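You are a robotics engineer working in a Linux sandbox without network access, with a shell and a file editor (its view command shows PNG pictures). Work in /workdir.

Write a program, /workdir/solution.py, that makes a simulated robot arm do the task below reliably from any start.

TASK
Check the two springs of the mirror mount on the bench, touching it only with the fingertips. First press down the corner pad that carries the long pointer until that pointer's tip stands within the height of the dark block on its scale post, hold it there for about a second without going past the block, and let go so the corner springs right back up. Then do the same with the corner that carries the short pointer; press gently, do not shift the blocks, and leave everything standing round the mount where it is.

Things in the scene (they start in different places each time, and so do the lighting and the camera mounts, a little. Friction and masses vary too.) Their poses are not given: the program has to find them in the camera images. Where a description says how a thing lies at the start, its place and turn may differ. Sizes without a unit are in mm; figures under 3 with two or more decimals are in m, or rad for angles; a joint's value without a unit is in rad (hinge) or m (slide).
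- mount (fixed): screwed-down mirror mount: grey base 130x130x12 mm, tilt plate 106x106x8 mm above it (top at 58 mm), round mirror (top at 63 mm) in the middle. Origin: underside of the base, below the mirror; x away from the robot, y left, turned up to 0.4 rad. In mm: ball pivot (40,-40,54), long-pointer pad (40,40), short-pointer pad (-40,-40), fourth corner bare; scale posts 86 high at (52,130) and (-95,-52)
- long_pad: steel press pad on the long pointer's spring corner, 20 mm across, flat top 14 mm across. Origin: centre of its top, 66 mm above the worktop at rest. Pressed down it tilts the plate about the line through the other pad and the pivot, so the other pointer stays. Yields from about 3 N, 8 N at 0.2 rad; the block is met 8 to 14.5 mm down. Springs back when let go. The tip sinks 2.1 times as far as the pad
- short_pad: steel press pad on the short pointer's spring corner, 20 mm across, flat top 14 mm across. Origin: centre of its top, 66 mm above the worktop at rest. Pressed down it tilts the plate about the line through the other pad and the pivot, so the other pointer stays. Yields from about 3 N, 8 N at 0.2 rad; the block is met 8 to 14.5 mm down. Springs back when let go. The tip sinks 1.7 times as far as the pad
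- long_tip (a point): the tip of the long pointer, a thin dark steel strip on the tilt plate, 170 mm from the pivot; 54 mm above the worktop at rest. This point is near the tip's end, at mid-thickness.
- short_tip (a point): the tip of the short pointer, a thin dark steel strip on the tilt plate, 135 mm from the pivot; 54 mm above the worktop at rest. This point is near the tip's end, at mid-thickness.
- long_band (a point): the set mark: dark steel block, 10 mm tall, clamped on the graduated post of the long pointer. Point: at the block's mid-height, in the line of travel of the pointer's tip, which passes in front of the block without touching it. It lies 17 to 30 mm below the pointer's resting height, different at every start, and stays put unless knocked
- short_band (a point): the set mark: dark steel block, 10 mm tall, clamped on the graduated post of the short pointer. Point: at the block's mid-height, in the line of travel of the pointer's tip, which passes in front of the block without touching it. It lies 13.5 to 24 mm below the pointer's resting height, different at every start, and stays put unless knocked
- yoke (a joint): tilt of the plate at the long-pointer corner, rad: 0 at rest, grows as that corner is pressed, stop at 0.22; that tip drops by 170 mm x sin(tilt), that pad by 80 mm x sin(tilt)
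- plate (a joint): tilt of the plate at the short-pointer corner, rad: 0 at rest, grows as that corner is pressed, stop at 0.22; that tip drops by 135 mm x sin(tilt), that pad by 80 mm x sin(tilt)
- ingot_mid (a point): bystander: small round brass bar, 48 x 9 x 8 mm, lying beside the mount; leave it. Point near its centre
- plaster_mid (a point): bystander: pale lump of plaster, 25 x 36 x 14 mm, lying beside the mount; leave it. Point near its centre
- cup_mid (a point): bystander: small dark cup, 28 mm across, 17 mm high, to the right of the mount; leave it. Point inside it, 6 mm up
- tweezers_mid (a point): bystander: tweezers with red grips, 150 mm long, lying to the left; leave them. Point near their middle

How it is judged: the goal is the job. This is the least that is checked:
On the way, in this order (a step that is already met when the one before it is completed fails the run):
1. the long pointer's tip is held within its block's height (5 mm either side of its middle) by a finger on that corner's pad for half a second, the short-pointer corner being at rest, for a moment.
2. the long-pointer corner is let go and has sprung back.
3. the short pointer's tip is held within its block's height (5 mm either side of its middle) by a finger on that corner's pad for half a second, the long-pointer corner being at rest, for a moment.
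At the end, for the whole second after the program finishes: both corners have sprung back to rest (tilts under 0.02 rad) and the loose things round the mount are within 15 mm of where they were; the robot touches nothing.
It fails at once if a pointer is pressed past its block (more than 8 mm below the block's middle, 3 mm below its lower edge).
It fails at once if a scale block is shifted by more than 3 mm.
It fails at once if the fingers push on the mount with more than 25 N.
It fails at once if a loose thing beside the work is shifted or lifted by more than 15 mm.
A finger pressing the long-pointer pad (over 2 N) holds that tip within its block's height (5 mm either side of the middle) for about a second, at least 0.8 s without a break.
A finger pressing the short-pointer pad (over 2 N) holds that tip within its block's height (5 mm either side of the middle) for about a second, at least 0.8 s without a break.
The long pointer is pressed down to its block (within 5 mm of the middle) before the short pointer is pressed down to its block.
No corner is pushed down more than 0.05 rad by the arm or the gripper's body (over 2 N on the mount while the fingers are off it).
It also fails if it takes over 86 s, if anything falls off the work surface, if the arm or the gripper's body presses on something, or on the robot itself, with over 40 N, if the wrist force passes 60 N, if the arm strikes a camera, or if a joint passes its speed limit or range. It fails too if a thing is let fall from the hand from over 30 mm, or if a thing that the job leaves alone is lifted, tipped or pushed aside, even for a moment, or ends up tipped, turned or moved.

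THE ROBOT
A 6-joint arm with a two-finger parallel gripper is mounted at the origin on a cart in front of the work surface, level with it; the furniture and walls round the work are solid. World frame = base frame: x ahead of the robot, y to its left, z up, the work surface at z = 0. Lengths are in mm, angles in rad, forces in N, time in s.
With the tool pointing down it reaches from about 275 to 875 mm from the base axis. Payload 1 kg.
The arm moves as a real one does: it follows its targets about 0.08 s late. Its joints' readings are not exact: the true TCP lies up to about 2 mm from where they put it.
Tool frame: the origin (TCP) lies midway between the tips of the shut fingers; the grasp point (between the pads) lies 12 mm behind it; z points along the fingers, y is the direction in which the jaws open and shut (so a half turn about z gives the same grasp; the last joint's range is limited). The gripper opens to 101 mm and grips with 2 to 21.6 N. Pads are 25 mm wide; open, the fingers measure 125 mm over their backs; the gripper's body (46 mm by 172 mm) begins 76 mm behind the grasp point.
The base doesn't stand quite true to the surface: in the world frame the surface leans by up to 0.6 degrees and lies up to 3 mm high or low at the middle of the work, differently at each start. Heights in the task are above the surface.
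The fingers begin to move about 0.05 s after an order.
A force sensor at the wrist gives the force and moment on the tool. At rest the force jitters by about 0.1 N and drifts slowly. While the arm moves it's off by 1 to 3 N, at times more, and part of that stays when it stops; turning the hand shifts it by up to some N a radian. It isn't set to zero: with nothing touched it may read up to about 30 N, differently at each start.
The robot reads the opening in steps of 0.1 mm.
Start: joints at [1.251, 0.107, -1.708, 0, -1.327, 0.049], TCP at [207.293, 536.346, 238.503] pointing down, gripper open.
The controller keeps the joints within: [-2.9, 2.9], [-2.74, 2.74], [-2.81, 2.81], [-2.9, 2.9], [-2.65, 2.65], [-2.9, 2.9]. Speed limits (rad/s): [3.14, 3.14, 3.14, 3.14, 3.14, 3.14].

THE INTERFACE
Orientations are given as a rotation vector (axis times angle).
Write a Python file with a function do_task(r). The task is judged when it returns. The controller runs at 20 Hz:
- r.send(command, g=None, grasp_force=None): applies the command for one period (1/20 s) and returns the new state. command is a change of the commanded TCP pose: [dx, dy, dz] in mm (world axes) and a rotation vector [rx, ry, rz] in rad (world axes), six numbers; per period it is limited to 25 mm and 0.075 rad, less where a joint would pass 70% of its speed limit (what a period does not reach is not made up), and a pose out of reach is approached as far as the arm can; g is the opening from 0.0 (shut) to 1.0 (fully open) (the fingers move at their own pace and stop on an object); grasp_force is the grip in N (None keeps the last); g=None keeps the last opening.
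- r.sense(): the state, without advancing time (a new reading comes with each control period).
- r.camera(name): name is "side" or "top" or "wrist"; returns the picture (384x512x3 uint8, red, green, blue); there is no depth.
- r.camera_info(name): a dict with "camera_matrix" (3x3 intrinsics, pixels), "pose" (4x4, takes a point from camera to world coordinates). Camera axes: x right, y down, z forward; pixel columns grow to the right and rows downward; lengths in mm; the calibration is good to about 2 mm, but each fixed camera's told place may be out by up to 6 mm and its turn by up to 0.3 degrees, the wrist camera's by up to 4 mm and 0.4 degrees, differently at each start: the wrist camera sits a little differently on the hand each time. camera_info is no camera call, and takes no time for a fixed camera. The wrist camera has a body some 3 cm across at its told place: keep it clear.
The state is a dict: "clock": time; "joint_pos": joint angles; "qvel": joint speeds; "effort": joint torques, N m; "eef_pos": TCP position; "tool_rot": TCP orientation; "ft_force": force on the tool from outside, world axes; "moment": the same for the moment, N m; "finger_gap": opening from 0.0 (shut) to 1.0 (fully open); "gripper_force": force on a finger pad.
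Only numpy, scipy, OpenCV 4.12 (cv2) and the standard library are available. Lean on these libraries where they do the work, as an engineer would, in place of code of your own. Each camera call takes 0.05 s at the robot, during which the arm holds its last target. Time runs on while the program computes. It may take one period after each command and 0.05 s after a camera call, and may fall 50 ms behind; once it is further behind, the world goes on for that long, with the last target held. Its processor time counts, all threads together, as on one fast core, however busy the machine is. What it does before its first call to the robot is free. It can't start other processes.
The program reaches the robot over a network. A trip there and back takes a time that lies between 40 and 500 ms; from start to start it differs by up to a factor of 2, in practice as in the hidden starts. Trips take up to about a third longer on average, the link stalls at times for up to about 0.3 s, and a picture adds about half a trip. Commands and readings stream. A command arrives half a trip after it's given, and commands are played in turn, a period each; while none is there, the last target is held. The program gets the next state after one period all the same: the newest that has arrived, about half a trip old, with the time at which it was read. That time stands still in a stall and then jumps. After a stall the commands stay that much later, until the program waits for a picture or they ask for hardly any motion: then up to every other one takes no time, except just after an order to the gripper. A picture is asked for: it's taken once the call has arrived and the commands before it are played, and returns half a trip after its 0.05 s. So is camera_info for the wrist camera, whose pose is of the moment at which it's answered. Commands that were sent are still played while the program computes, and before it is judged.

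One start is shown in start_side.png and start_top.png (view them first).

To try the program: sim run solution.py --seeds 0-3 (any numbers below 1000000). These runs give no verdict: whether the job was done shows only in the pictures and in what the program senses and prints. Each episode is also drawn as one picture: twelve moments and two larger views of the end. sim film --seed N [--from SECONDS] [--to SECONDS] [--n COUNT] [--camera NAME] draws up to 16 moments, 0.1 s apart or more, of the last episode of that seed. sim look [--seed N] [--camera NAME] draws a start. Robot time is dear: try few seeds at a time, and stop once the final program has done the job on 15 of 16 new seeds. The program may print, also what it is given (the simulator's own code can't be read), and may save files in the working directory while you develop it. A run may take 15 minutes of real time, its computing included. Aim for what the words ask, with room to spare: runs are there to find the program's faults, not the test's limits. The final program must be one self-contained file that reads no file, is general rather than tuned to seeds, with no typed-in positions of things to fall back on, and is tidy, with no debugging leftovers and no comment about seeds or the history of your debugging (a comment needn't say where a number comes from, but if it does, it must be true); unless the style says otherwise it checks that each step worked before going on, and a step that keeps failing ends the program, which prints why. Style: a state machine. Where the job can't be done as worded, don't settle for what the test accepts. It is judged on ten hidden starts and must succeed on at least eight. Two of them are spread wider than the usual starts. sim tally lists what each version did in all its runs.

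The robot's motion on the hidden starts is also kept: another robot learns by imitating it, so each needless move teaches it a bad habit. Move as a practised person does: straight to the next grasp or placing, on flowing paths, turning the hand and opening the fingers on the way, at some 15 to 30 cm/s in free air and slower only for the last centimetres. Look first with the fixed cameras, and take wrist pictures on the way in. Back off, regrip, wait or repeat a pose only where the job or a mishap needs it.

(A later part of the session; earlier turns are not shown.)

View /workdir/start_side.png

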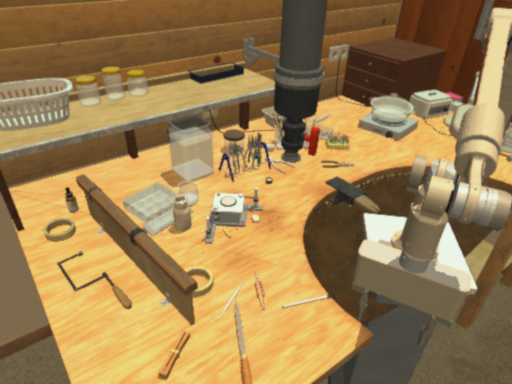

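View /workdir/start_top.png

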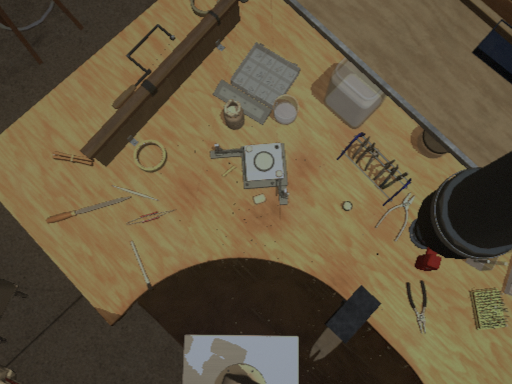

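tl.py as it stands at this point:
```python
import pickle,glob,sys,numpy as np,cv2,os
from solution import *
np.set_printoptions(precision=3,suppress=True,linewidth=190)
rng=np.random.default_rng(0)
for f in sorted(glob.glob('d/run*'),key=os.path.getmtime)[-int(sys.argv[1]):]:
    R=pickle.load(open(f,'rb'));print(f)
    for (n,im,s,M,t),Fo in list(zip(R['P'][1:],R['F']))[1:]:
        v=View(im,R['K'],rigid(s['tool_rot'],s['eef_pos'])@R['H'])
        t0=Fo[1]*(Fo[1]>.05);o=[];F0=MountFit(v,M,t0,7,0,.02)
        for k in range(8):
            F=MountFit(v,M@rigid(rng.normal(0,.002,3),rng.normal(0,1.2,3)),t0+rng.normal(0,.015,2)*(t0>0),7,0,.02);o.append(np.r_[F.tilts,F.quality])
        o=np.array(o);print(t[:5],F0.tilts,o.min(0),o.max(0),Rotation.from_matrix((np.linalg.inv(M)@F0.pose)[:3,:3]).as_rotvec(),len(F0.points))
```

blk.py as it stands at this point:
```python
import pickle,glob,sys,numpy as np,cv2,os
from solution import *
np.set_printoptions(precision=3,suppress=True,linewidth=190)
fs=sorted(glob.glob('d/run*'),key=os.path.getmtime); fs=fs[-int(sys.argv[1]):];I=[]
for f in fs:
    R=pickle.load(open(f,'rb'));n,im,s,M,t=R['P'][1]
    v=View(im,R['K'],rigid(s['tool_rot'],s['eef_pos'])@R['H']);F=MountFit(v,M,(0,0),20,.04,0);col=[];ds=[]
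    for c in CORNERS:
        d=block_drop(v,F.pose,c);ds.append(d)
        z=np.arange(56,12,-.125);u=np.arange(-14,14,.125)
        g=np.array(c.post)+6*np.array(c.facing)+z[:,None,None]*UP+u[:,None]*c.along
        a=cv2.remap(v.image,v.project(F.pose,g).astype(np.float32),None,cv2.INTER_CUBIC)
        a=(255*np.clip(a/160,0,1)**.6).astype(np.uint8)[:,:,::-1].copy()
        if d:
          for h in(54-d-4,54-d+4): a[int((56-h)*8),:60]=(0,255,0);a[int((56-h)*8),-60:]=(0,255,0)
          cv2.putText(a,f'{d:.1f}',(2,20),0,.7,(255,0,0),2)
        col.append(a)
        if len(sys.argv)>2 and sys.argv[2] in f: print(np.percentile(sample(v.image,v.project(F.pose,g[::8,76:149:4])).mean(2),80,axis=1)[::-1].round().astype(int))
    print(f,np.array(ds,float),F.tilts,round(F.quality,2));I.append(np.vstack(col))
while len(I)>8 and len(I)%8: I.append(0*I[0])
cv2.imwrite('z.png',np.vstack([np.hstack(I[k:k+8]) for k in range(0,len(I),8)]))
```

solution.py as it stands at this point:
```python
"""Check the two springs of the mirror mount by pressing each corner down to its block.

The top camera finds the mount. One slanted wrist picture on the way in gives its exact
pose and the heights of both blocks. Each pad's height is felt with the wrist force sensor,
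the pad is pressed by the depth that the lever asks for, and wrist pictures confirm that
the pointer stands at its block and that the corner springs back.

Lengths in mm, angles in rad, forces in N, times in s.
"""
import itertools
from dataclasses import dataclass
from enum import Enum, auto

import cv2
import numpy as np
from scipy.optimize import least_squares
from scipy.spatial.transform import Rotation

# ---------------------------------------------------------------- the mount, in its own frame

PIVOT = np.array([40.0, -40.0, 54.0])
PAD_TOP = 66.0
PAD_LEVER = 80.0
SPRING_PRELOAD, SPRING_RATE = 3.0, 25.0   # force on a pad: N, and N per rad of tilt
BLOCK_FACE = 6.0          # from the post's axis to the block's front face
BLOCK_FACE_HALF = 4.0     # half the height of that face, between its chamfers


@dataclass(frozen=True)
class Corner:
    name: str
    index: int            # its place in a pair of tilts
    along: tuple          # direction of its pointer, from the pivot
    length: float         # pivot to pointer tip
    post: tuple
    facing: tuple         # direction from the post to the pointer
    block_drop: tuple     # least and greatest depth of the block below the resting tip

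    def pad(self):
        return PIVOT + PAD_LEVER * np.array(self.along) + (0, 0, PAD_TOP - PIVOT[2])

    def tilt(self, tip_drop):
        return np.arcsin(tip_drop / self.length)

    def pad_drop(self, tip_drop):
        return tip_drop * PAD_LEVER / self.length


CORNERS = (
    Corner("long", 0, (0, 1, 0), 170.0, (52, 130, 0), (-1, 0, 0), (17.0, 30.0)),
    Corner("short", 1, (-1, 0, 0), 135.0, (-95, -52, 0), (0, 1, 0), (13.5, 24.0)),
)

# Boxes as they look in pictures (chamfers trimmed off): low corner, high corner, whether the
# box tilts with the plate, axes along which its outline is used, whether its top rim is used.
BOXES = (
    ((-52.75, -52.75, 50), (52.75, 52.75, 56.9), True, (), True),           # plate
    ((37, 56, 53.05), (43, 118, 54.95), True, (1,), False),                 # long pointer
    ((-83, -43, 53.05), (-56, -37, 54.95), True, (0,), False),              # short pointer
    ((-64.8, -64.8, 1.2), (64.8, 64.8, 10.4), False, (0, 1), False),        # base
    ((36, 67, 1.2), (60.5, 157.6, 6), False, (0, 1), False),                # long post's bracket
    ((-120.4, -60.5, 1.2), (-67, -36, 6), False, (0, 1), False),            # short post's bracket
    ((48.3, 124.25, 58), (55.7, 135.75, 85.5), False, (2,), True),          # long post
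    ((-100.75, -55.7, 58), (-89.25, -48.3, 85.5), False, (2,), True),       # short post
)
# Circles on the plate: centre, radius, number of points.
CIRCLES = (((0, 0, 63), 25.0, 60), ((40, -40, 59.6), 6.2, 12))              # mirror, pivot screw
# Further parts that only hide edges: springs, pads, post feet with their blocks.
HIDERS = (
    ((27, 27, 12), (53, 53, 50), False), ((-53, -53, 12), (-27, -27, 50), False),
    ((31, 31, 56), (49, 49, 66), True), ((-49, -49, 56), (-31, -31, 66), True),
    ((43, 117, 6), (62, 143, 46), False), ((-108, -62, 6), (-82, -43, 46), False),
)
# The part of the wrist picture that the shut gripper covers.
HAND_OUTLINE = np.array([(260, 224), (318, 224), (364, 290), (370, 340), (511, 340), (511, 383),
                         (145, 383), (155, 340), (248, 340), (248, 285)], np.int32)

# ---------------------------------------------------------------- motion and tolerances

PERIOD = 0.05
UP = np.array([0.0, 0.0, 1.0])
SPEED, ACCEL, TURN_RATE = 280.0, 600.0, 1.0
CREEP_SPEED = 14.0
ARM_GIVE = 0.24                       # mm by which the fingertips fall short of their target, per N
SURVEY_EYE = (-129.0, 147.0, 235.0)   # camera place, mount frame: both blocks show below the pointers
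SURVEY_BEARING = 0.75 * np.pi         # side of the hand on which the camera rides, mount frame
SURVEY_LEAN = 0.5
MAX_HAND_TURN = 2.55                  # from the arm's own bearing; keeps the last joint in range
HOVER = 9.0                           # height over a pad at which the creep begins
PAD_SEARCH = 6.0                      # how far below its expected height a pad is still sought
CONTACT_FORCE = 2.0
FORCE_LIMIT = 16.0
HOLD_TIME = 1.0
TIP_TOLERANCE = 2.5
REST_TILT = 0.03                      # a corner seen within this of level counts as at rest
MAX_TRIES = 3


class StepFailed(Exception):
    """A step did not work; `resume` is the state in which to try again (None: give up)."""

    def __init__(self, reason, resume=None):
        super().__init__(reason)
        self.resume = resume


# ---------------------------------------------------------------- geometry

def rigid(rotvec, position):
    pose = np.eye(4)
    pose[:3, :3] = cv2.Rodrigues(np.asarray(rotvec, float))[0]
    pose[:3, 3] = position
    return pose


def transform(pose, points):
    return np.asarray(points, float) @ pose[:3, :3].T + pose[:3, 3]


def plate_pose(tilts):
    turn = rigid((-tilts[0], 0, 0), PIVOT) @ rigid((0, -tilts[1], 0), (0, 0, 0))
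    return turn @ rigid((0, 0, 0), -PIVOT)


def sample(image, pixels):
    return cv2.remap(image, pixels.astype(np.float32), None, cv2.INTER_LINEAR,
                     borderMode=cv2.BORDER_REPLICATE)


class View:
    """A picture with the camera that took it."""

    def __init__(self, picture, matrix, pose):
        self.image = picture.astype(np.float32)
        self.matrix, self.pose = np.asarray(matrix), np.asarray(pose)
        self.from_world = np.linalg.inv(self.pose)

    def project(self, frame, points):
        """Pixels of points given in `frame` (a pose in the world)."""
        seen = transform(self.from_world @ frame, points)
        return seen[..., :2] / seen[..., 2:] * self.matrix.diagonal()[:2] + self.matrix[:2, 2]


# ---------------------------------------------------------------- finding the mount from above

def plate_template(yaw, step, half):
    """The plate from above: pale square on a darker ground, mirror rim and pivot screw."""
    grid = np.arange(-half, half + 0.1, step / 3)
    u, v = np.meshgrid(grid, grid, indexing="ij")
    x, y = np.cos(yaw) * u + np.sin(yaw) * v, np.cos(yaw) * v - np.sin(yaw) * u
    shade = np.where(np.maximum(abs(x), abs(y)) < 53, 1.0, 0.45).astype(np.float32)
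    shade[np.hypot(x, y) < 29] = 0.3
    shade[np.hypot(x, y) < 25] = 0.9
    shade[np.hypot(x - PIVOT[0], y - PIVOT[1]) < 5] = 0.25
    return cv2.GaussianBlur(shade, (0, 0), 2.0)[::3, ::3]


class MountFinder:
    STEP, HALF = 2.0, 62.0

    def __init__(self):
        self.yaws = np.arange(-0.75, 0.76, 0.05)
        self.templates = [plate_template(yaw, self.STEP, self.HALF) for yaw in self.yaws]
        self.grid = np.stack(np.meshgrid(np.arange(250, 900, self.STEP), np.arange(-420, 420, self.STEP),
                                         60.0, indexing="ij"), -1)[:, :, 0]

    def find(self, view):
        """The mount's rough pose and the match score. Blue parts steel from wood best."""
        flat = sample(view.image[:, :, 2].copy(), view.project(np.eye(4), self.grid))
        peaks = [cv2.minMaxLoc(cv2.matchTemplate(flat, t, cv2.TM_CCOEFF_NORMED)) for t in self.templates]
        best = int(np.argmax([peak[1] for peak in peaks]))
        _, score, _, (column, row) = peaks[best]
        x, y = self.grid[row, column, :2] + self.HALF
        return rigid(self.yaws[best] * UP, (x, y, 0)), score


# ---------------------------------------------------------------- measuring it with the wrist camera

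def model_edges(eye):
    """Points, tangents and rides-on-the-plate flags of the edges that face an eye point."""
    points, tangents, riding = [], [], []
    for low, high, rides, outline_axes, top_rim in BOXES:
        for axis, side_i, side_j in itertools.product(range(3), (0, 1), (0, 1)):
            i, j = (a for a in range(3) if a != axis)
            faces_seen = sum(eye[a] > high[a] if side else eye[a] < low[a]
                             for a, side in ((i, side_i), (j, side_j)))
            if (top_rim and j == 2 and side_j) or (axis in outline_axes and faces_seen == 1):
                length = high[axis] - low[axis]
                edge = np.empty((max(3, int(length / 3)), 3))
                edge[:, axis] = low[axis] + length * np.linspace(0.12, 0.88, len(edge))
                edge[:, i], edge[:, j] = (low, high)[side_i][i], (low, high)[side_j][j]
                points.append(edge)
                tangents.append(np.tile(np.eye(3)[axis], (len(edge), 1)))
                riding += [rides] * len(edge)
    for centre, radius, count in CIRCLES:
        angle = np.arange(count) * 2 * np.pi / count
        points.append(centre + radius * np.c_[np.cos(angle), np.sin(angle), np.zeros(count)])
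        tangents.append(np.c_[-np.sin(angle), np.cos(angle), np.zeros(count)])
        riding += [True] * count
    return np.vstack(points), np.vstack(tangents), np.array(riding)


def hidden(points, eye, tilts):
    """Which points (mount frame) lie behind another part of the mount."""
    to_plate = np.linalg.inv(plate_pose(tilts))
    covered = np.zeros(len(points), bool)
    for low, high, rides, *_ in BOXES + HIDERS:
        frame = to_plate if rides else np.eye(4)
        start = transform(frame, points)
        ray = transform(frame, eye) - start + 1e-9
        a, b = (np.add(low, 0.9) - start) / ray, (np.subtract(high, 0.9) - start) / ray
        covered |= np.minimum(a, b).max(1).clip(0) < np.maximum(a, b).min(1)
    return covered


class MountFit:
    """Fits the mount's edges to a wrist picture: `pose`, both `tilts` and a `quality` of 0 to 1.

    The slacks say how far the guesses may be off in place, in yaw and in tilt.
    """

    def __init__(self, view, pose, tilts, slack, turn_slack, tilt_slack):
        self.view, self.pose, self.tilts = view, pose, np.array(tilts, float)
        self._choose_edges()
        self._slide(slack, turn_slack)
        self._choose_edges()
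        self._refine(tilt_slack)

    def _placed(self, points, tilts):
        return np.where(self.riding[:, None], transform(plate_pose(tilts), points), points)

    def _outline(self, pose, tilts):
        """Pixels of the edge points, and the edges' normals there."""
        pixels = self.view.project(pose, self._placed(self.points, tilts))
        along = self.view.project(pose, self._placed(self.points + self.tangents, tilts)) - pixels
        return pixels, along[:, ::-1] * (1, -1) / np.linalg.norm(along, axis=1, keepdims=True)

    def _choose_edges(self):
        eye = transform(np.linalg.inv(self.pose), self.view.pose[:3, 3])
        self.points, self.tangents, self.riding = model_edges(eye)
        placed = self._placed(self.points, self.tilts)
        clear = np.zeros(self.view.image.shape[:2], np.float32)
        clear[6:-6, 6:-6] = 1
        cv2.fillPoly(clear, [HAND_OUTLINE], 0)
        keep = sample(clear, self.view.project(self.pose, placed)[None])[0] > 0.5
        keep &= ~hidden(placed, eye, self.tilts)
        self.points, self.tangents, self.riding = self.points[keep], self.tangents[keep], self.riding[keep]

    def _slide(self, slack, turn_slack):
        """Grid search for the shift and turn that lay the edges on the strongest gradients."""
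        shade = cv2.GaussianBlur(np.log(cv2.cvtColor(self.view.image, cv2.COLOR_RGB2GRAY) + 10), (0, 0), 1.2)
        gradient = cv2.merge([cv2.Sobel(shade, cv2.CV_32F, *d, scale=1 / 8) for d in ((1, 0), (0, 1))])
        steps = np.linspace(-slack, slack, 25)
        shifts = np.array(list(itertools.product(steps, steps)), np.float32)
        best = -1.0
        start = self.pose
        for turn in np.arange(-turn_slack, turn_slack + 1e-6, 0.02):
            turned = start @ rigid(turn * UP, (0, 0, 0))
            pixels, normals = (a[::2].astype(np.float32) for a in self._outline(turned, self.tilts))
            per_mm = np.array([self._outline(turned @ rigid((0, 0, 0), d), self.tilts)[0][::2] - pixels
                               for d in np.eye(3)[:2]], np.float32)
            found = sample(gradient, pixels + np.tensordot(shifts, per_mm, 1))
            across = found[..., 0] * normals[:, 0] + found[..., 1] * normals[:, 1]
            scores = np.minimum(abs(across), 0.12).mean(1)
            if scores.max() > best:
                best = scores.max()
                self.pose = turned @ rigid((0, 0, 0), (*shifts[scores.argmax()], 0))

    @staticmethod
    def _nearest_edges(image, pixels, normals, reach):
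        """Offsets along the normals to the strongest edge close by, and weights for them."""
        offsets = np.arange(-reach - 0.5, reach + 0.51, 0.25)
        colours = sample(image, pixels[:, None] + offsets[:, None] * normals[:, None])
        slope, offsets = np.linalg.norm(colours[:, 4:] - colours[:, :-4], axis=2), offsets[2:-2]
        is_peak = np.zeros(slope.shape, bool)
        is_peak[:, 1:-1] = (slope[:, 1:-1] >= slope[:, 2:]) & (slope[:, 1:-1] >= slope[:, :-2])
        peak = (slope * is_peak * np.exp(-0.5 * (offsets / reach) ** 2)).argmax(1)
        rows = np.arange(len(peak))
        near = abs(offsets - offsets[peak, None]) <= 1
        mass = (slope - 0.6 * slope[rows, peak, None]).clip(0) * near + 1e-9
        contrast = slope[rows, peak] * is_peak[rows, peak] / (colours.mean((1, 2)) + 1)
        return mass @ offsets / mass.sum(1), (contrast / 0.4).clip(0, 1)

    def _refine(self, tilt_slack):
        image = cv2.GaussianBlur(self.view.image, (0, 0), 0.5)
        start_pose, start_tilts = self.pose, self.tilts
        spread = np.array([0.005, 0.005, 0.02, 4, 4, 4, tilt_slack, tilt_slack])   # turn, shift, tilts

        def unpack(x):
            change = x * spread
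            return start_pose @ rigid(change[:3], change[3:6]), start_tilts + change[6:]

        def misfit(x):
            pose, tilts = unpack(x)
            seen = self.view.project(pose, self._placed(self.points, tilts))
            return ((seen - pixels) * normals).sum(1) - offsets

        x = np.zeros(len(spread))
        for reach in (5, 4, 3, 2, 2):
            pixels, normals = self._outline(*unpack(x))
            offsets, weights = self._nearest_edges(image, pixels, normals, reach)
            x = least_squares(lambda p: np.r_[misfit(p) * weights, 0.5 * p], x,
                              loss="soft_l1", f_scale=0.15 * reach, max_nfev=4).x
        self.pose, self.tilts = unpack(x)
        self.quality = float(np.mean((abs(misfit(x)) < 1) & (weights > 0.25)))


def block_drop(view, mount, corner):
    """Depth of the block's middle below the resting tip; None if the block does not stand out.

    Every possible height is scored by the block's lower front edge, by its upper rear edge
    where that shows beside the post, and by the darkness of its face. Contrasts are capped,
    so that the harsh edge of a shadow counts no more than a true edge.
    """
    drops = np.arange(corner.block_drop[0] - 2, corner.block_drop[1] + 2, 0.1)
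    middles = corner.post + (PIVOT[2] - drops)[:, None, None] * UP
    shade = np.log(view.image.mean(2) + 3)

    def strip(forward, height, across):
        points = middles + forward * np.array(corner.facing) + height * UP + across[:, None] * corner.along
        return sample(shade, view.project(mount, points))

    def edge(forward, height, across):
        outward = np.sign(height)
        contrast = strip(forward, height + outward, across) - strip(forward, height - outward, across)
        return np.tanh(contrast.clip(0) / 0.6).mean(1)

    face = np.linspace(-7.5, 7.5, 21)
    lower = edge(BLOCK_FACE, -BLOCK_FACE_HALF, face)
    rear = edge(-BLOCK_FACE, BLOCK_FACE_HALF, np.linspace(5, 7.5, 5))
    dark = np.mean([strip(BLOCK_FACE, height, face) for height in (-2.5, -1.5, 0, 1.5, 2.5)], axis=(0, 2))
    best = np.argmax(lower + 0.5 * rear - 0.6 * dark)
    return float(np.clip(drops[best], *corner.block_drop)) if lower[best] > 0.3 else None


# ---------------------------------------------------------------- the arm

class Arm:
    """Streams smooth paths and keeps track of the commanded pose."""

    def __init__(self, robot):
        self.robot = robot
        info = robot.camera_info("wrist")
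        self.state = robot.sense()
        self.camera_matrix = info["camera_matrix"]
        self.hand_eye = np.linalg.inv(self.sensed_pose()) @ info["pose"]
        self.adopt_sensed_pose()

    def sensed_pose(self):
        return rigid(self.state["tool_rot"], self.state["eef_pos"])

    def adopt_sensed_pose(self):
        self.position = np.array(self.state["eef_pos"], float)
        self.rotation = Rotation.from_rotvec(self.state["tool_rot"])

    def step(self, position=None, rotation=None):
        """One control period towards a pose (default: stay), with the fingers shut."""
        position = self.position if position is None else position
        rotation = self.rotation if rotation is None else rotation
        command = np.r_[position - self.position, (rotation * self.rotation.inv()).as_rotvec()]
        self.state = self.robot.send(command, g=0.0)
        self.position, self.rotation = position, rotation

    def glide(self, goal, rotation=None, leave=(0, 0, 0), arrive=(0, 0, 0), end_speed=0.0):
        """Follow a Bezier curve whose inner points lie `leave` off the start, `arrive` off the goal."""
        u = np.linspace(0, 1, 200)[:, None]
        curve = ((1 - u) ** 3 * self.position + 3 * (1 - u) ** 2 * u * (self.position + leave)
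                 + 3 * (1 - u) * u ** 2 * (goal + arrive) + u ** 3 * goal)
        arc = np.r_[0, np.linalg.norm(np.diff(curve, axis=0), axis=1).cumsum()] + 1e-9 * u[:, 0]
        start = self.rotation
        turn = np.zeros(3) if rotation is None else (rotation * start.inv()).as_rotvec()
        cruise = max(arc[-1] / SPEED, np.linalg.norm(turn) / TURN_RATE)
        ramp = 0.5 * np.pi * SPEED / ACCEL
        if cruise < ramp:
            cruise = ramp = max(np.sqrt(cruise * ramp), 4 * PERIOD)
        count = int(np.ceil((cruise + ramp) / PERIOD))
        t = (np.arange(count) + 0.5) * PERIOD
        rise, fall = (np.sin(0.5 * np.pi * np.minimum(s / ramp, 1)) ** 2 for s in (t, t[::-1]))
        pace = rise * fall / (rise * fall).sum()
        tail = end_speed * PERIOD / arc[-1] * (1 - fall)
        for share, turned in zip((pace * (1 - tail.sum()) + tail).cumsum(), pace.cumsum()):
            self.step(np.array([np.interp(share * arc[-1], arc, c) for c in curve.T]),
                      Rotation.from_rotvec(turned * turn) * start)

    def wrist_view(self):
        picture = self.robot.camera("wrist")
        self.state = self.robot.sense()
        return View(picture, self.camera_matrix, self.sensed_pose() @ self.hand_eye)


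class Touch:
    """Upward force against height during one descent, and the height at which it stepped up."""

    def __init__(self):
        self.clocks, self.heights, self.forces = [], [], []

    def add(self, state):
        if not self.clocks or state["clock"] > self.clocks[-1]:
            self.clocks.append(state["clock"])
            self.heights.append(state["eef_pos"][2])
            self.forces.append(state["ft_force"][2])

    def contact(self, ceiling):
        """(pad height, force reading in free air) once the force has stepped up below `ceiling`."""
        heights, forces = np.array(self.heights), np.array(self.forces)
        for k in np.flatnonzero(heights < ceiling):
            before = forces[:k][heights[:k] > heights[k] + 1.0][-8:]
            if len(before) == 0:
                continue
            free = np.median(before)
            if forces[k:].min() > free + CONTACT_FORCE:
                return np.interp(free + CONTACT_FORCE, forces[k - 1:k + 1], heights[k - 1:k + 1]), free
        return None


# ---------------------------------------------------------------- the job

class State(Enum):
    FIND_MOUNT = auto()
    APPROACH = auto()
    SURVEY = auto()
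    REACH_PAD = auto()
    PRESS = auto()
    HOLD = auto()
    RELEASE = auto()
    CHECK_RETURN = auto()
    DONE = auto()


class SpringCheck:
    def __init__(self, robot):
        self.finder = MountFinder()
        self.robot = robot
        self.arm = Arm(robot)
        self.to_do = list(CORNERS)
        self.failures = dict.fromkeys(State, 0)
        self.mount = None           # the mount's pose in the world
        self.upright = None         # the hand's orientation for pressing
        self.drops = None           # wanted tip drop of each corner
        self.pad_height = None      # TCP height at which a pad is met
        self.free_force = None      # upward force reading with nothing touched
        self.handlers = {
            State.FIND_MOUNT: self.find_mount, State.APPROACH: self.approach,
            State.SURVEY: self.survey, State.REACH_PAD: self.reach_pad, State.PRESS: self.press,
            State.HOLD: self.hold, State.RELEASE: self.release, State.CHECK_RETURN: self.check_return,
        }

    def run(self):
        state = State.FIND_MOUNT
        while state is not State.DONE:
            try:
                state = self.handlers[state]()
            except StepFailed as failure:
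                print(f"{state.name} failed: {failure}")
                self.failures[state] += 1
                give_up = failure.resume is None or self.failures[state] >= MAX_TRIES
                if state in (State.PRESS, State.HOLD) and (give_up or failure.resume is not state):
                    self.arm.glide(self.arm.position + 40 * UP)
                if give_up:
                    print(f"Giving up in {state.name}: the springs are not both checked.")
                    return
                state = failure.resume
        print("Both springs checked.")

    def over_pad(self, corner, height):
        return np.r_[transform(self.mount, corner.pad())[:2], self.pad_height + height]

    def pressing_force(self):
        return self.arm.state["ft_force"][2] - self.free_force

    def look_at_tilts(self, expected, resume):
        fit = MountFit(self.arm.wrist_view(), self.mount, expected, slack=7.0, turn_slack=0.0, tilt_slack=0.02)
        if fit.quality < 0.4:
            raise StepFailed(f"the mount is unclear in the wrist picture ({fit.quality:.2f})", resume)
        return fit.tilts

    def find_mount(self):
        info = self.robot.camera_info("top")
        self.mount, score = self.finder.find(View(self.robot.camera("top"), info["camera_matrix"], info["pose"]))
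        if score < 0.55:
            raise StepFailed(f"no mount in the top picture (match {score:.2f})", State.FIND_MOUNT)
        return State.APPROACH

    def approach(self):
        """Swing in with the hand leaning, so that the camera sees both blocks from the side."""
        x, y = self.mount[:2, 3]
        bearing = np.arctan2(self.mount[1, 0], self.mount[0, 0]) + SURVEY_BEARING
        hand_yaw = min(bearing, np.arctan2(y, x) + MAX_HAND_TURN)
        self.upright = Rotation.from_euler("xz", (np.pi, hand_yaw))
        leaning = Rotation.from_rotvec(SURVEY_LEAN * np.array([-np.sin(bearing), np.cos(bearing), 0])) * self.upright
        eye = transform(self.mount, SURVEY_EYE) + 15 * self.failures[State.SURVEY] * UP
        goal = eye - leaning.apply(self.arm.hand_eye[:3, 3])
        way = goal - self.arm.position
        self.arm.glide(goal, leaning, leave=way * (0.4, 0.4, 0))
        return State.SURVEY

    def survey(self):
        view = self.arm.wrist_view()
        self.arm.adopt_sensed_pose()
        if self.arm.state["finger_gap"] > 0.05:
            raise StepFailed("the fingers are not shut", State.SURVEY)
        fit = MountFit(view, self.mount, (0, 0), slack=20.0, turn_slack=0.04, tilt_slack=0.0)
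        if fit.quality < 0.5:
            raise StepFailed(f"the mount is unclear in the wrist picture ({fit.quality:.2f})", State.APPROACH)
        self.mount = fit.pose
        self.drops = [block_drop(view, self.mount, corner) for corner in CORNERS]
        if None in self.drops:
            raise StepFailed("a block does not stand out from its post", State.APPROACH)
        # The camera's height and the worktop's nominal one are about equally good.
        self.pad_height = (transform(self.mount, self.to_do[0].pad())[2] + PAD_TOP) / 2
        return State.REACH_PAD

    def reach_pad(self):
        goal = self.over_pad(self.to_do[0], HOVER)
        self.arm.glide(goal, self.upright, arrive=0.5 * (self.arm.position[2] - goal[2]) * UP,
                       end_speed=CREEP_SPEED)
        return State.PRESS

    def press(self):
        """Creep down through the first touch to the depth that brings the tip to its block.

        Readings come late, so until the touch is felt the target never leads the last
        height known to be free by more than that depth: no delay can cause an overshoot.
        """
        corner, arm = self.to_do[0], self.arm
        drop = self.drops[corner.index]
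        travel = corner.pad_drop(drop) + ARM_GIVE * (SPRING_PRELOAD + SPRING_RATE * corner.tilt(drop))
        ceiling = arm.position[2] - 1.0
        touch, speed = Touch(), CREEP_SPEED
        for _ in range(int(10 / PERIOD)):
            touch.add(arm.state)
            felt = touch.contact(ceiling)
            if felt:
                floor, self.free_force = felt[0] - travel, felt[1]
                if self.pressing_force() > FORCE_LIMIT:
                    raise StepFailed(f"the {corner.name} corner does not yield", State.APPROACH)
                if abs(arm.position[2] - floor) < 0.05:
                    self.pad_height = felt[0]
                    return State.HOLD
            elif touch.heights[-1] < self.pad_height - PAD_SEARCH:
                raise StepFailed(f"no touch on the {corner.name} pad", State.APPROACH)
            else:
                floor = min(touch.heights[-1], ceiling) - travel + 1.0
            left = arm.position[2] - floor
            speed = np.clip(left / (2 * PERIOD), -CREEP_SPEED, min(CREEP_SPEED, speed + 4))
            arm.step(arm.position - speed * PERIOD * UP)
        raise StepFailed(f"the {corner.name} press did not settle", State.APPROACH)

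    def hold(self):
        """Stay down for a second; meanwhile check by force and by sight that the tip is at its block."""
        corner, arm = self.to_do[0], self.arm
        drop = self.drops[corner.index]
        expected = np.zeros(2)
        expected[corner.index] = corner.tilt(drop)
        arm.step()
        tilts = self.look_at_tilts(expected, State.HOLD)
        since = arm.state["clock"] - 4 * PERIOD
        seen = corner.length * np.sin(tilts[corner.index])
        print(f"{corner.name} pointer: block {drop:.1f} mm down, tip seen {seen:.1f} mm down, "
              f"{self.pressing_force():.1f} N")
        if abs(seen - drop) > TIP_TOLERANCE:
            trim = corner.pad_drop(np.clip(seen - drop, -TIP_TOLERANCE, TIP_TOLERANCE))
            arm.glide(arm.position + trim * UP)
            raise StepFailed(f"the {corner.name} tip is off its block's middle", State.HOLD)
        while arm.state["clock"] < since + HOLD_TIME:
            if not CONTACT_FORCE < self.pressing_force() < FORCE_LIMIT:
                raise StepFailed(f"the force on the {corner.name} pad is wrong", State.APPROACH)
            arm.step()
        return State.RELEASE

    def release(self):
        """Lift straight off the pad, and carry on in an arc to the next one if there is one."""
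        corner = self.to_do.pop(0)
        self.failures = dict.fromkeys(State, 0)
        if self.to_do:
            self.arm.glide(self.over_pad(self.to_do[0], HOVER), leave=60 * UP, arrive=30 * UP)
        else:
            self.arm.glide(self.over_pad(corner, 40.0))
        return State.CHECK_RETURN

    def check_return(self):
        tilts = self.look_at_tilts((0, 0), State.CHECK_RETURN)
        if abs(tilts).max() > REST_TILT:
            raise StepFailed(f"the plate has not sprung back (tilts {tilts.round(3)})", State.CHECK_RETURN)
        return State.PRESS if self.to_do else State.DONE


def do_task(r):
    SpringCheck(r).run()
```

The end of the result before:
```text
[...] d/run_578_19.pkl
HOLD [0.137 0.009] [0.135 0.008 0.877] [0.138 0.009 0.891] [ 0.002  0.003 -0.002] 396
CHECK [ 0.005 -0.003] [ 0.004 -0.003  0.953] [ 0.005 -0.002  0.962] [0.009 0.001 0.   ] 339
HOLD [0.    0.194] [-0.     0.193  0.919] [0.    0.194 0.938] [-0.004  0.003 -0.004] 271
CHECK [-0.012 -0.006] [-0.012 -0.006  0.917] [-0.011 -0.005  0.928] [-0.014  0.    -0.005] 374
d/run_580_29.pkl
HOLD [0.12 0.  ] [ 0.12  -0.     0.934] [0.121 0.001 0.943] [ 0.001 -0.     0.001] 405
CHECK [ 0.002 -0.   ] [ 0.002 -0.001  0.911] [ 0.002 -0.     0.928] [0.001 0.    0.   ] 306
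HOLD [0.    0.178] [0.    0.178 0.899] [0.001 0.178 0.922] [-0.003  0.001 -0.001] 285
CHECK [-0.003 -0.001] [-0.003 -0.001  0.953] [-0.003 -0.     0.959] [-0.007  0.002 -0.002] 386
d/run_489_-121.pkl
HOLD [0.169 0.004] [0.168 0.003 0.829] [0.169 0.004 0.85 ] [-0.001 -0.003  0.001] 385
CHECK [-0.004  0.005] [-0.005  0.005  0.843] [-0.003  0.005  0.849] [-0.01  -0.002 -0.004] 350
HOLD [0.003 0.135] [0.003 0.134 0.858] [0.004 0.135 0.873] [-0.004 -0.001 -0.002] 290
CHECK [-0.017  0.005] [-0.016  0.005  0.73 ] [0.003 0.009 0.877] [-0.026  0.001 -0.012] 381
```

```bash
cd /workdir; python3 - <<'E'
s=open('solution.py').read()
def rep(a,b):
    global s
    assert s.count(a)==1,a
    s=s.replace(a,b)
rep("lower[best] > 0.3","lower[best] > 0.18")
rep('''            x = least_squares(lambda p: np.r_[misfit(p) * weights, 0.5 * p], x,
                              loss="soft_l1", f_scale=0.15 * reach, max_nfev=4).x
''','''            for _ in range(2):
                robust = weights / np.hypot(1, misfit(x) / (0.25 * reach))
                x = least_squares(lambda p: np.r_[misfit(p) * robust, p], x, max_nfev=2).x
''')
rep("for reach in (5, 4, 3, 2, 2):","for reach in (5, 3.5, 2.5, 2):")
rep("spread = np.array([0.005, 0.005, 0.02, 4, 4, 4,","spread = np.array([0.004, 0.004, 0.02, 5, 5, 5,")
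open('solution.py','w').write(s)
E
python3 tl.py 6; python3 blk.py 6
```

View /workdir/pics/film_12_3.png

```text
d/run_554_71.pkl
HOLD [0.108 0.004] [0.107 0.003 0.879] [0.109 0.004 0.912] [-0.005 -0.001 -0.005] 397
HOLD [0.12  0.003] [0.119 0.002 0.88 ] [0.121 0.003 0.914] [-0.005 -0.001 -0.005] 395
HOLD [0.132 0.002] [0.131 0.002 0.87 ] [0.133 0.003 0.912] [-0.005 -0.002 -0.005] 393
CHECK [0.014 0.004] [0.013 0.003 0.873] [0.014 0.006 0.899] [ 0.003 -0.002 -0.004] 347
HOLD [0.006 0.088] [-0.006  0.055  0.443] [0.006 0.09  0.855] [-0.002 -0.002 -0.004] 298
d/run_566_-185.pkl
HOLD [ 0.089 -0.002] [ 0.088 -0.002  0.907] [ 0.089 -0.001  0.918] [0.001 0.001 0.002] 397
HOLD [ 0.101 -0.001] [ 0.1   -0.002  0.907] [ 0.102 -0.     0.914] [0.001 0.002 0.002] 396
CHECK [-0.004  0.001] [-0.004  0.001  0.8  ] [0.006 0.005 0.925] [0.001 0.001 0.003] 293
HOLD [-0.003  0.136] [-0.01   0.135  0.473] [-0.003  0.154  0.853] [-0.001  0.     0.002] 284
HOLD [-0.003  0.153] [-0.005  0.15   0.854] [-0.001  0.153  0.875] [-0.001  0.     0.002] 277
CHECK [-0.01  -0.003] [-0.01  -0.005  0.937] [-0.009 -0.001  0.947] [-0.008  0.003 -0.001] 379
d/run_553_71.pkl
HOLD [0.137 0.004] [0.136 0.004 0.883] [0.139 0.005 0.928] [-0.006 -0.002 -0.004] 394
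CHECK [0.011 0.006] [0.01  0.005 0.892] [0.011 0.007 0.907] [ 0.003 -0.002 -0.002] 340
HOLD [0.007 0.117] [0.005 0.115 0.844] [0.008 0.118 0.893] [-0.003 -0.003 -0.004] 290
CHECK [ 0.003 -0.   ] [ 0.002 -0.002  0.891] [0.003 0.    0.909] [-0.005  0.    -0.005] 376
d/run_578_19.pkl
HOLD [0.131 0.011] [0.127 0.01  0.866] [0.134 0.014 0.882] [ 0.     0.002 -0.002] 396
CHECK [ 0.005 -0.003] [ 0.004 -0.004  0.962] [ 0.005 -0.001  0.971] [ 0.007  0.001 -0.   ] 339
HOLD [-0.     0.192] [-0.001  0.191  0.919] [0.001 0.195 0.937] [-0.001  0.001 -0.003] 271
CHECK [-0.008 -0.005] [-0.009 -0.007  0.888] [-0.006 -0.003  0.915] [-0.007  0.002 -0.004] 374
d/run_580_29.pkl
HOLD [0.12 0.  ] [ 0.119 -0.     0.927] [0.12  0.001 0.943] [ 0.001 -0.     0.001] 405
CHECK [ 0.002 -0.   ] [ 0.001 -0.002  0.813] [0.002 0.001 0.927] [0. 0. 0.] 306
HOLD [0.    0.178] [-0.     0.176  0.892] [0.001 0.18  0.918] [-0.001  0.001  0.   ] 285
CHECK [-0.002 -0.001] [-0.003 -0.003  0.943] [-0.002  0.     0.961] [-0.004  0.001 -0.002] 386
d/run_489_-121.pkl
HOLD [0.169 0.004] [0.168 0.003 0.832] [0.17  0.005 0.863] [-0.001 -0.003  0.   ] 385
CHECK [-0.001  0.006] [-0.001  0.004  0.802] [0.    0.007 0.834] [-0.007 -0.001 -0.003] 350
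HOLD [0.003 0.135] [0.002 0.133 0.865] [0.003 0.136 0.876] [-0.003 -0.001 -0.002] 290
CHECK [0.002 0.006] [0.001 0.005 0.868] [0.002 0.006 0.877] [ 0.001  0.002 -0.001] 381
d/run_554_71.pkl [22.9 15.3] [0. 0.] 0.85
d/run_566_-185.pkl [19.9 22.4] [0. 0.] 0.9
d/run_553_71.pkl [22.9 15.2] [0. 0.] 0.83
d/run_578_19.pkl [25.1 23.9] [0. 0.] 0.87
d/run_580_29.pkl [22.1 23.8] [0. 0.] 0.93
d/run_489_-121.pkl [29.8 16.7] [0. 0.] 0.92
```

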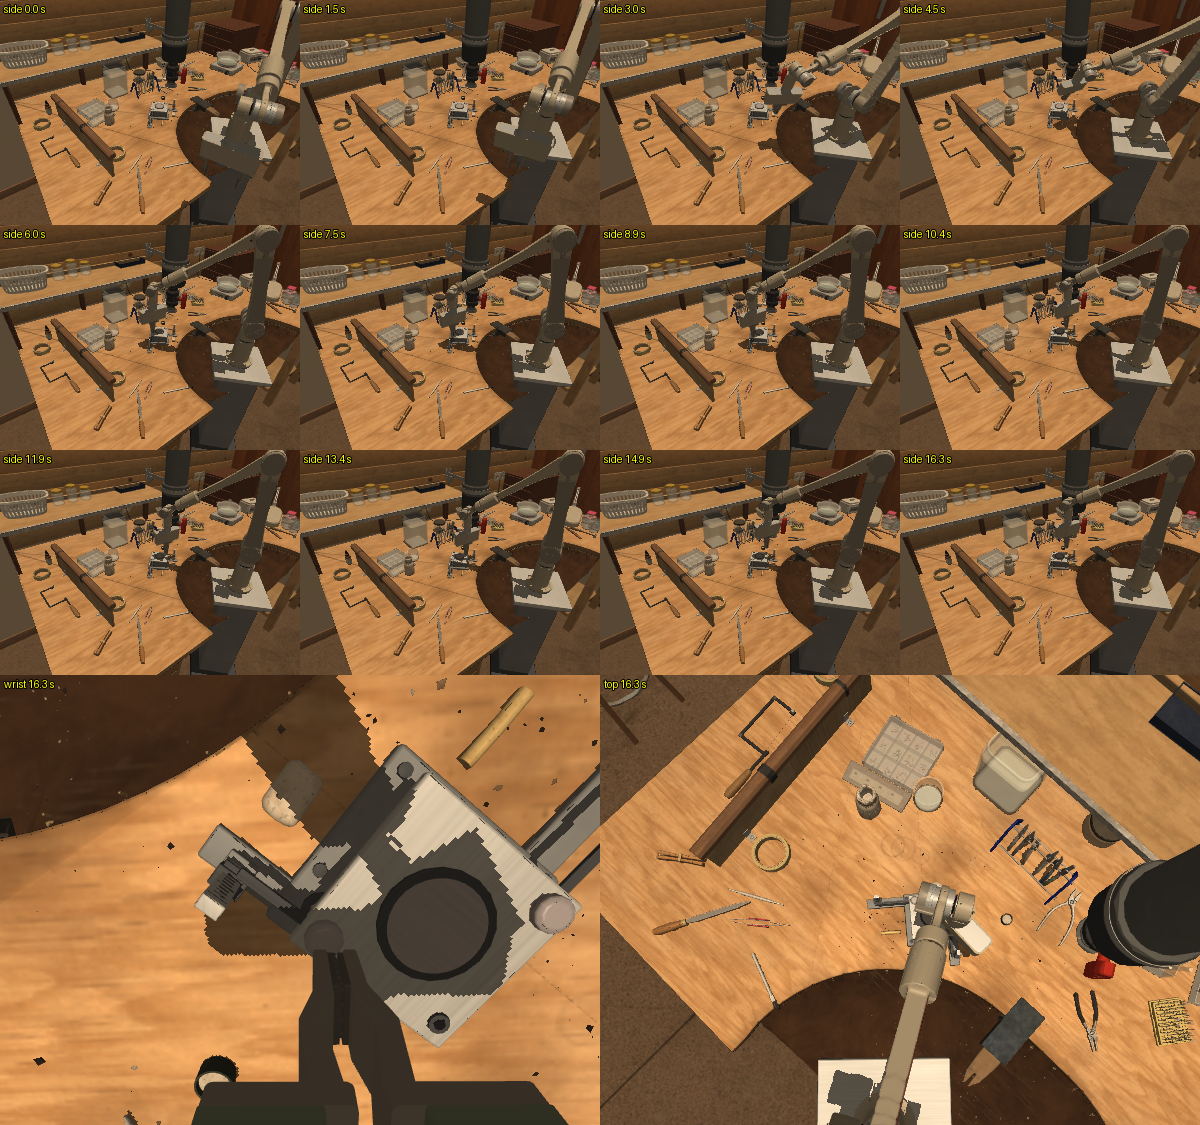

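```bash
cd /workdir; python3 - <<'E'
s=open('solution.py').read()
def rep(a,b):
    global s
    assert s.count(a)==1,a
    s=s.replace(a,b)
rep("for reach in (5, 3.5, 2.5, 2):","for reach in (7, 5, 4, 3, 2, 2):")
rep("misfit(x) / (0.25 * reach)","misfit(x) / (0.3 * reach)")
rep('''        print(f"{corner.name} pointer: block {drop:.1f} mm down, tip seen {seen:.1f} mm down, "
              f"{self.pressing_force():.1f} N")
        if abs(seen - drop) > TIP_TOLERANCE:
            trim = corner.pad_drop(np.clip(seen - drop, -TIP_TOLERANCE, TIP_TOLERANCE))
            arm.glide(arm.position + trim * UP)
''','''        felt = (self.pad_height - arm.state["eef_pos"][2]) * corner.length / PAD_LEVER
        print(f"{corner.name} pointer: block {drop:.1f} mm down; tip {seen:.1f} mm by sight, "
              f"{felt:.1f} mm by travel; {self.pressing_force():.1f} N")
        if abs(seen - felt) > 3 * TIP_TOLERANCE or abs(tilts[1 - corner.index]) > REST_TILT:
            raise StepFailed(f"the {corner.name} corner does not follow the fingers", State.APPROACH)
        too_deep = (seen + felt) / 2 - drop
        if abs(too_deep) > TIP_TOLERANCE:
            arm.glide(arm.position + corner.pad_drop(np.clip(too_deep, -3, 3)) * UP)
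''')
rep("TIP_TOLERANCE = 2.5","TIP_TOLERANCE = 2.2")
rep("fit.quality < 0.4:","fit.quality < MIN_QUALITY:")
rep("fit.quality < 0.5:","fit.quality < MIN_QUALITY:")
rep("MAX_TRIES = 3","MIN_QUALITY = 0.55                    # share of the model's edges that a picture must confirm\nMAX_TRIES = 3")
open('solution.py','w').write(s)
E
python3 tl.py 6; python3 blk.py 6; cat solution.py wrap.txt > dev.py; sim run dev.py --seeds 100-103
```

```text
d/run_554_71.pkl
HOLD [0.108 0.004] [0.107 0.003 0.888] [0.109 0.004 0.917] [-0.006 -0.001 -0.005] 397
HOLD [0.119 0.003] [0.119 0.002 0.893] [0.12  0.003 0.917] [-0.006 -0.001 -0.005] 395
HOLD [0.131 0.002] [0.13  0.002 0.883] [0.133 0.003 0.914] [-0.006 -0.002 -0.005] 393
CHECK [0.014 0.004] [0.013 0.003 0.88 ] [0.014 0.006 0.897] [ 0.003 -0.002 -0.004] 347
HOLD [0.006 0.088] [-0.014  0.065  0.447] [0.006 0.09  0.862] [-0.003 -0.002 -0.004] 298
d/run_566_-185.pkl
HOLD [ 0.089 -0.001] [ 0.088 -0.002  0.907] [ 0.089 -0.001  0.918] [0.001 0.002 0.002] 397
HOLD [ 0.101 -0.001] [ 0.1   -0.002  0.91 ] [ 0.102 -0.001  0.917] [0.001 0.002 0.002] 396
CHECK [-0.004  0.001] [-0.004  0.001  0.852] [0.008 0.004 0.932] [0.001 0.001 0.003] 293
HOLD [-0.004  0.136] [-0.006  0.134  0.711] [-0.004  0.151  0.858] [-0.002  0.     0.002] 284
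HOLD [-0.004  0.153] [-0.005  0.151  0.858] [-0.003  0.154  0.875] [-0.002  0.001  0.002] 277
CHECK [-0.01  -0.003] [-0.011 -0.004  0.937] [-0.009 -0.001  0.949] [-0.008  0.003 -0.001] 379
d/run_553_71.pkl
HOLD [0.136 0.004] [0.136 0.004 0.89 ] [0.138 0.005 0.934] [-0.006 -0.002 -0.004] 394
CHECK [0.011 0.006] [0.011 0.005 0.892] [0.012 0.007 0.909] [ 0.003 -0.002 -0.002] 340
HOLD [0.006 0.117] [0.005 0.115 0.844] [0.008 0.118 0.893] [-0.003 -0.003 -0.003] 290
CHECK [ 0.003 -0.   ] [ 0.002 -0.002  0.891] [ 0.003 -0.     0.909] [-0.006  0.    -0.005] 376
d/run_578_19.pkl
HOLD [0.133 0.01 ] [0.129 0.009 0.857] [0.135 0.011 0.887] [ 0.001  0.002 -0.002] 396
CHECK [ 0.005 -0.002] [ 0.004 -0.004  0.959] [ 0.005 -0.001  0.968] [ 0.007  0.001 -0.   ] 339
HOLD [-0.     0.192] [-0.001  0.191  0.921] [0.    0.195 0.933] [-0.002  0.002 -0.004] 271
CHECK [-0.008 -0.005] [-0.01  -0.007  0.896] [-0.007 -0.003  0.92 ] [-0.008  0.001 -0.005] 374
d/run_580_29.pkl
HOLD [0.12 0.  ] [ 0.119 -0.     0.932] [0.12  0.    0.946] [ 0.001 -0.     0.001] 405
CHECK [ 0.002 -0.   ] [ 0.001 -0.002  0.813] [0.002 0.001 0.934] [0.001 0.    0.   ] 306
HOLD [0.    0.178] [-0.     0.176  0.895] [0.001 0.18  0.918] [-0.001  0.001 -0.   ] 285
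CHECK [-0.002 -0.001] [-0.003 -0.003  0.945] [-0.001  0.     0.969] [-0.004  0.001 -0.002] 386
d/run_489_-121.pkl
HOLD [0.17  0.004] [0.169 0.003 0.832] [0.17  0.004 0.857] [-0.001 -0.003  0.   ] 385
CHECK [-0.001  0.005] [-0.002  0.004  0.814] [-0.001  0.007  0.837] [-0.007 -0.001 -0.003] 350
HOLD [0.003 0.135] [0.002 0.134 0.862] [0.003 0.137 0.882] [-0.003 -0.001 -0.002] 290
CHECK [0.002 0.006] [0.    0.005 0.871] [0.002 0.006 0.88 ] [ 0.001  0.002 -0.001] 381
d/run_554_71.pkl [22.8 15.4] [0. 0.] 0.84
d/run_566_-185.pkl [19.9 22.4] [0. 0.] 0.9
d/run_553_71.pkl [22.8 15.3] [0. 0.] 0.84
d/run_578_19.pkl [25.1 23.9] [0. 0.] 0.87
d/run_580_29.pkl [22.1 23.8] [0. 0.] 0.93
d/run_489_-121.pkl [29.8 16.6] [0. 0.] 0.92
seed 100: ran (15.9 s, 0.34 s of it while the program computed)
  peaks (forces smoothed over 0.04 s; joint_speed as a share of its limit): {'wrist_N': 8.86, 'joint_speed': 0.32}
  printed:
    [0.11 FIND_MOUNT] [0.11 APPROACH] [3.67 SURVEY] fit [574.8 -56.6   1. ] [0. 0.] 0.9
    [4.06 REACH_PAD] [5.33 PRESS] [7.23 HOLD] fit [573.9 -57.4  -0.9] [0.136 0.002] 0.9
    long pointer: block 24.1 mm down; tip 23.1 mm by sight, 23.4 mm by travel; 6.5 N
    [8.47 RELEASE] [9.72 CHECK_RETURN] fit [574.  -58.2  -1.2] [-0.008 -0.003] 0.81
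    [10.09 PRESS] [12.05 HOLD] fit [574.  -58.1  -1. ] [-0.012  0.168] 0.75
    short pointer: block 24.0 mm down; tip 22.6 mm by sight, 24.7 mm by travel; 7.9 N
    [13.29 RELEASE] [14.08 CHECK_RETURN] fit [573.5 -58.4  -0.7] [-0.006 -0.007] 0.8
    Both springs checked.
    d/run_574_-56.pkl pad 64.74467036173827 j6 -2.1038460462278956
seed 101: ran (15.39 s, 0.42 s of it while the program computed)
  peaks (forces smoothed over 0.04 s; joint_speed as a share of its limit): {'wrist_N': 7.73, 'joint_speed': 0.32}
  printed:
    [0.10 FIND_MOUNT] [0.10 APPROACH] [3.53 SURVEY] fit [ 5.719e+02 -5.300e+01  5.000e-01] [0. 0.] 0.91
    [3.87 REACH_PAD] [5.14 PRESS] [7.14 HOLD] fit [ 5.722e+02 -5.420e+01 -5.000e-01] [0.148 0.003] 0.89
    long pointer: block 25.5 mm down; tip 25.1 mm by sight, 25.1 mm by travel; 7.0 N
    [8.36 RELEASE] [9.61 CHECK_RETURN] fit [ 5.725e+02 -5.410e+01  1.000e-01] [0.007 0.001] 0.89
    [9.94 PRESS] [11.66 HOLD] fit [ 5.721e+02 -5.450e+01 -4.000e-01] [0.003 0.134] 0.88
    short pointer: block 17.6 mm down; tip 18.0 mm by sight, 18.8 mm by travel; 7.4 N
    [12.85 RELEASE] [13.60 CHECK_RETURN] fit [571.  -54.9  -1.5] [-0.005 -0.   ] 0.81
    Both springs checked.
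    d/run_571_-52.pkl pad 63.41591357391351 j6 -2.532140030968526
seed 102: ran (15.89 s, 0.44 s of it while the program computed)
  peaks (forces smoothed over 0.04 s; joint_speed as a share of its limit): {'wrist_N': 8.83, 'joint_speed': 0.33}
  printed:
    [0.09 FIND_MOUNT] [0.09 APPROACH] [3.75 SURVEY] fit [ 572.6 -121.7   -5.9] [0. 0.] 0.85
    [4.07 REACH_PAD] [5.42 PRESS] [7.37 HOLD] fit [ 570.3 -120.6   -6.2] [0.165 0.001] 0.92
    long pointer: block 29.9 mm down; tip 27.9 mm by sight, 28.5 mm by travel; 7.7 N
    [8.55 RELEASE] [9.80 CHECK_RETURN] fit [ 570.1 -121.2   -5.7] [-0.01   0.001] 0.77
    [10.12 PRESS] [12.12 HOLD] fit [ 570.5 -121.1   -5.8] [-0.001  0.173] 0.83
    short pointer: block 23.3 mm down; tip 23.3 mm by sight, 23.8 mm by travel; 7.6 N
    [13.31 RELEASE] [14.12 CHECK_RETURN] fit [ 569.6 -121.3   -6.2] [-0.01  0.  ] 0.8
    Both springs checked.
    d/run_572_-121.pkl pad 62.8409467726591 j6 -2.4411430672946404
seed 103: ran (16.08 s, 0.43 s of it while the program computed)
  peaks (forces smoothed over 0.04 s; joint_speed as a share of its limit): {'wrist_N': 7.61, 'joint_speed': 0.31}
  printed:
    [0.14 FIND_MOUNT] [0.14 APPROACH] [3.76 SURVEY] fit [559.3 -78.6  -1.8] [0. 0.] 0.93
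    [4.22 REACH_PAD] [5.55 PRESS] [7.25 HOLD] fit [559.1 -79.2  -2.8] [ 0.113 -0.   ] 0.89
    long pointer: block 18.5 mm down; tip 19.3 mm by sight, 20.0 mm by travel; 6.6 N
    [8.58 RELEASE] [9.83 CHECK_RETURN] fit [560.  -80.   -2.7] [-0.006  0.003] 0.85
    [10.30 PRESS] [12.04 HOLD] fit [559.4 -79.8  -2.7] [0.001 0.129] 0.93
    short pointer: block 16.5 mm down; tip 17.4 mm by sight, 18.5 mm by travel; 6.8 N
    [13.37 RELEASE] [14.12 CHECK_RETURN] fit [558.4 -79.8  -3. ] [-0.003  0.001] 0.94
    Both springs checked.
    d/run_559_-78.pkl pad 62.77232040739296 j6 -2.6135887478007995
seed 100 drawn, picture: /workdir/pics/film_16_100.png
seed 101 drawn, picture: /workdir/pics/film_16_101.png
seed 102 drawn, picture: /workdir/pics/film_16_102.png
seed 103 drawn, picture: /workdir/pics/film_16_103.png
4 run
```

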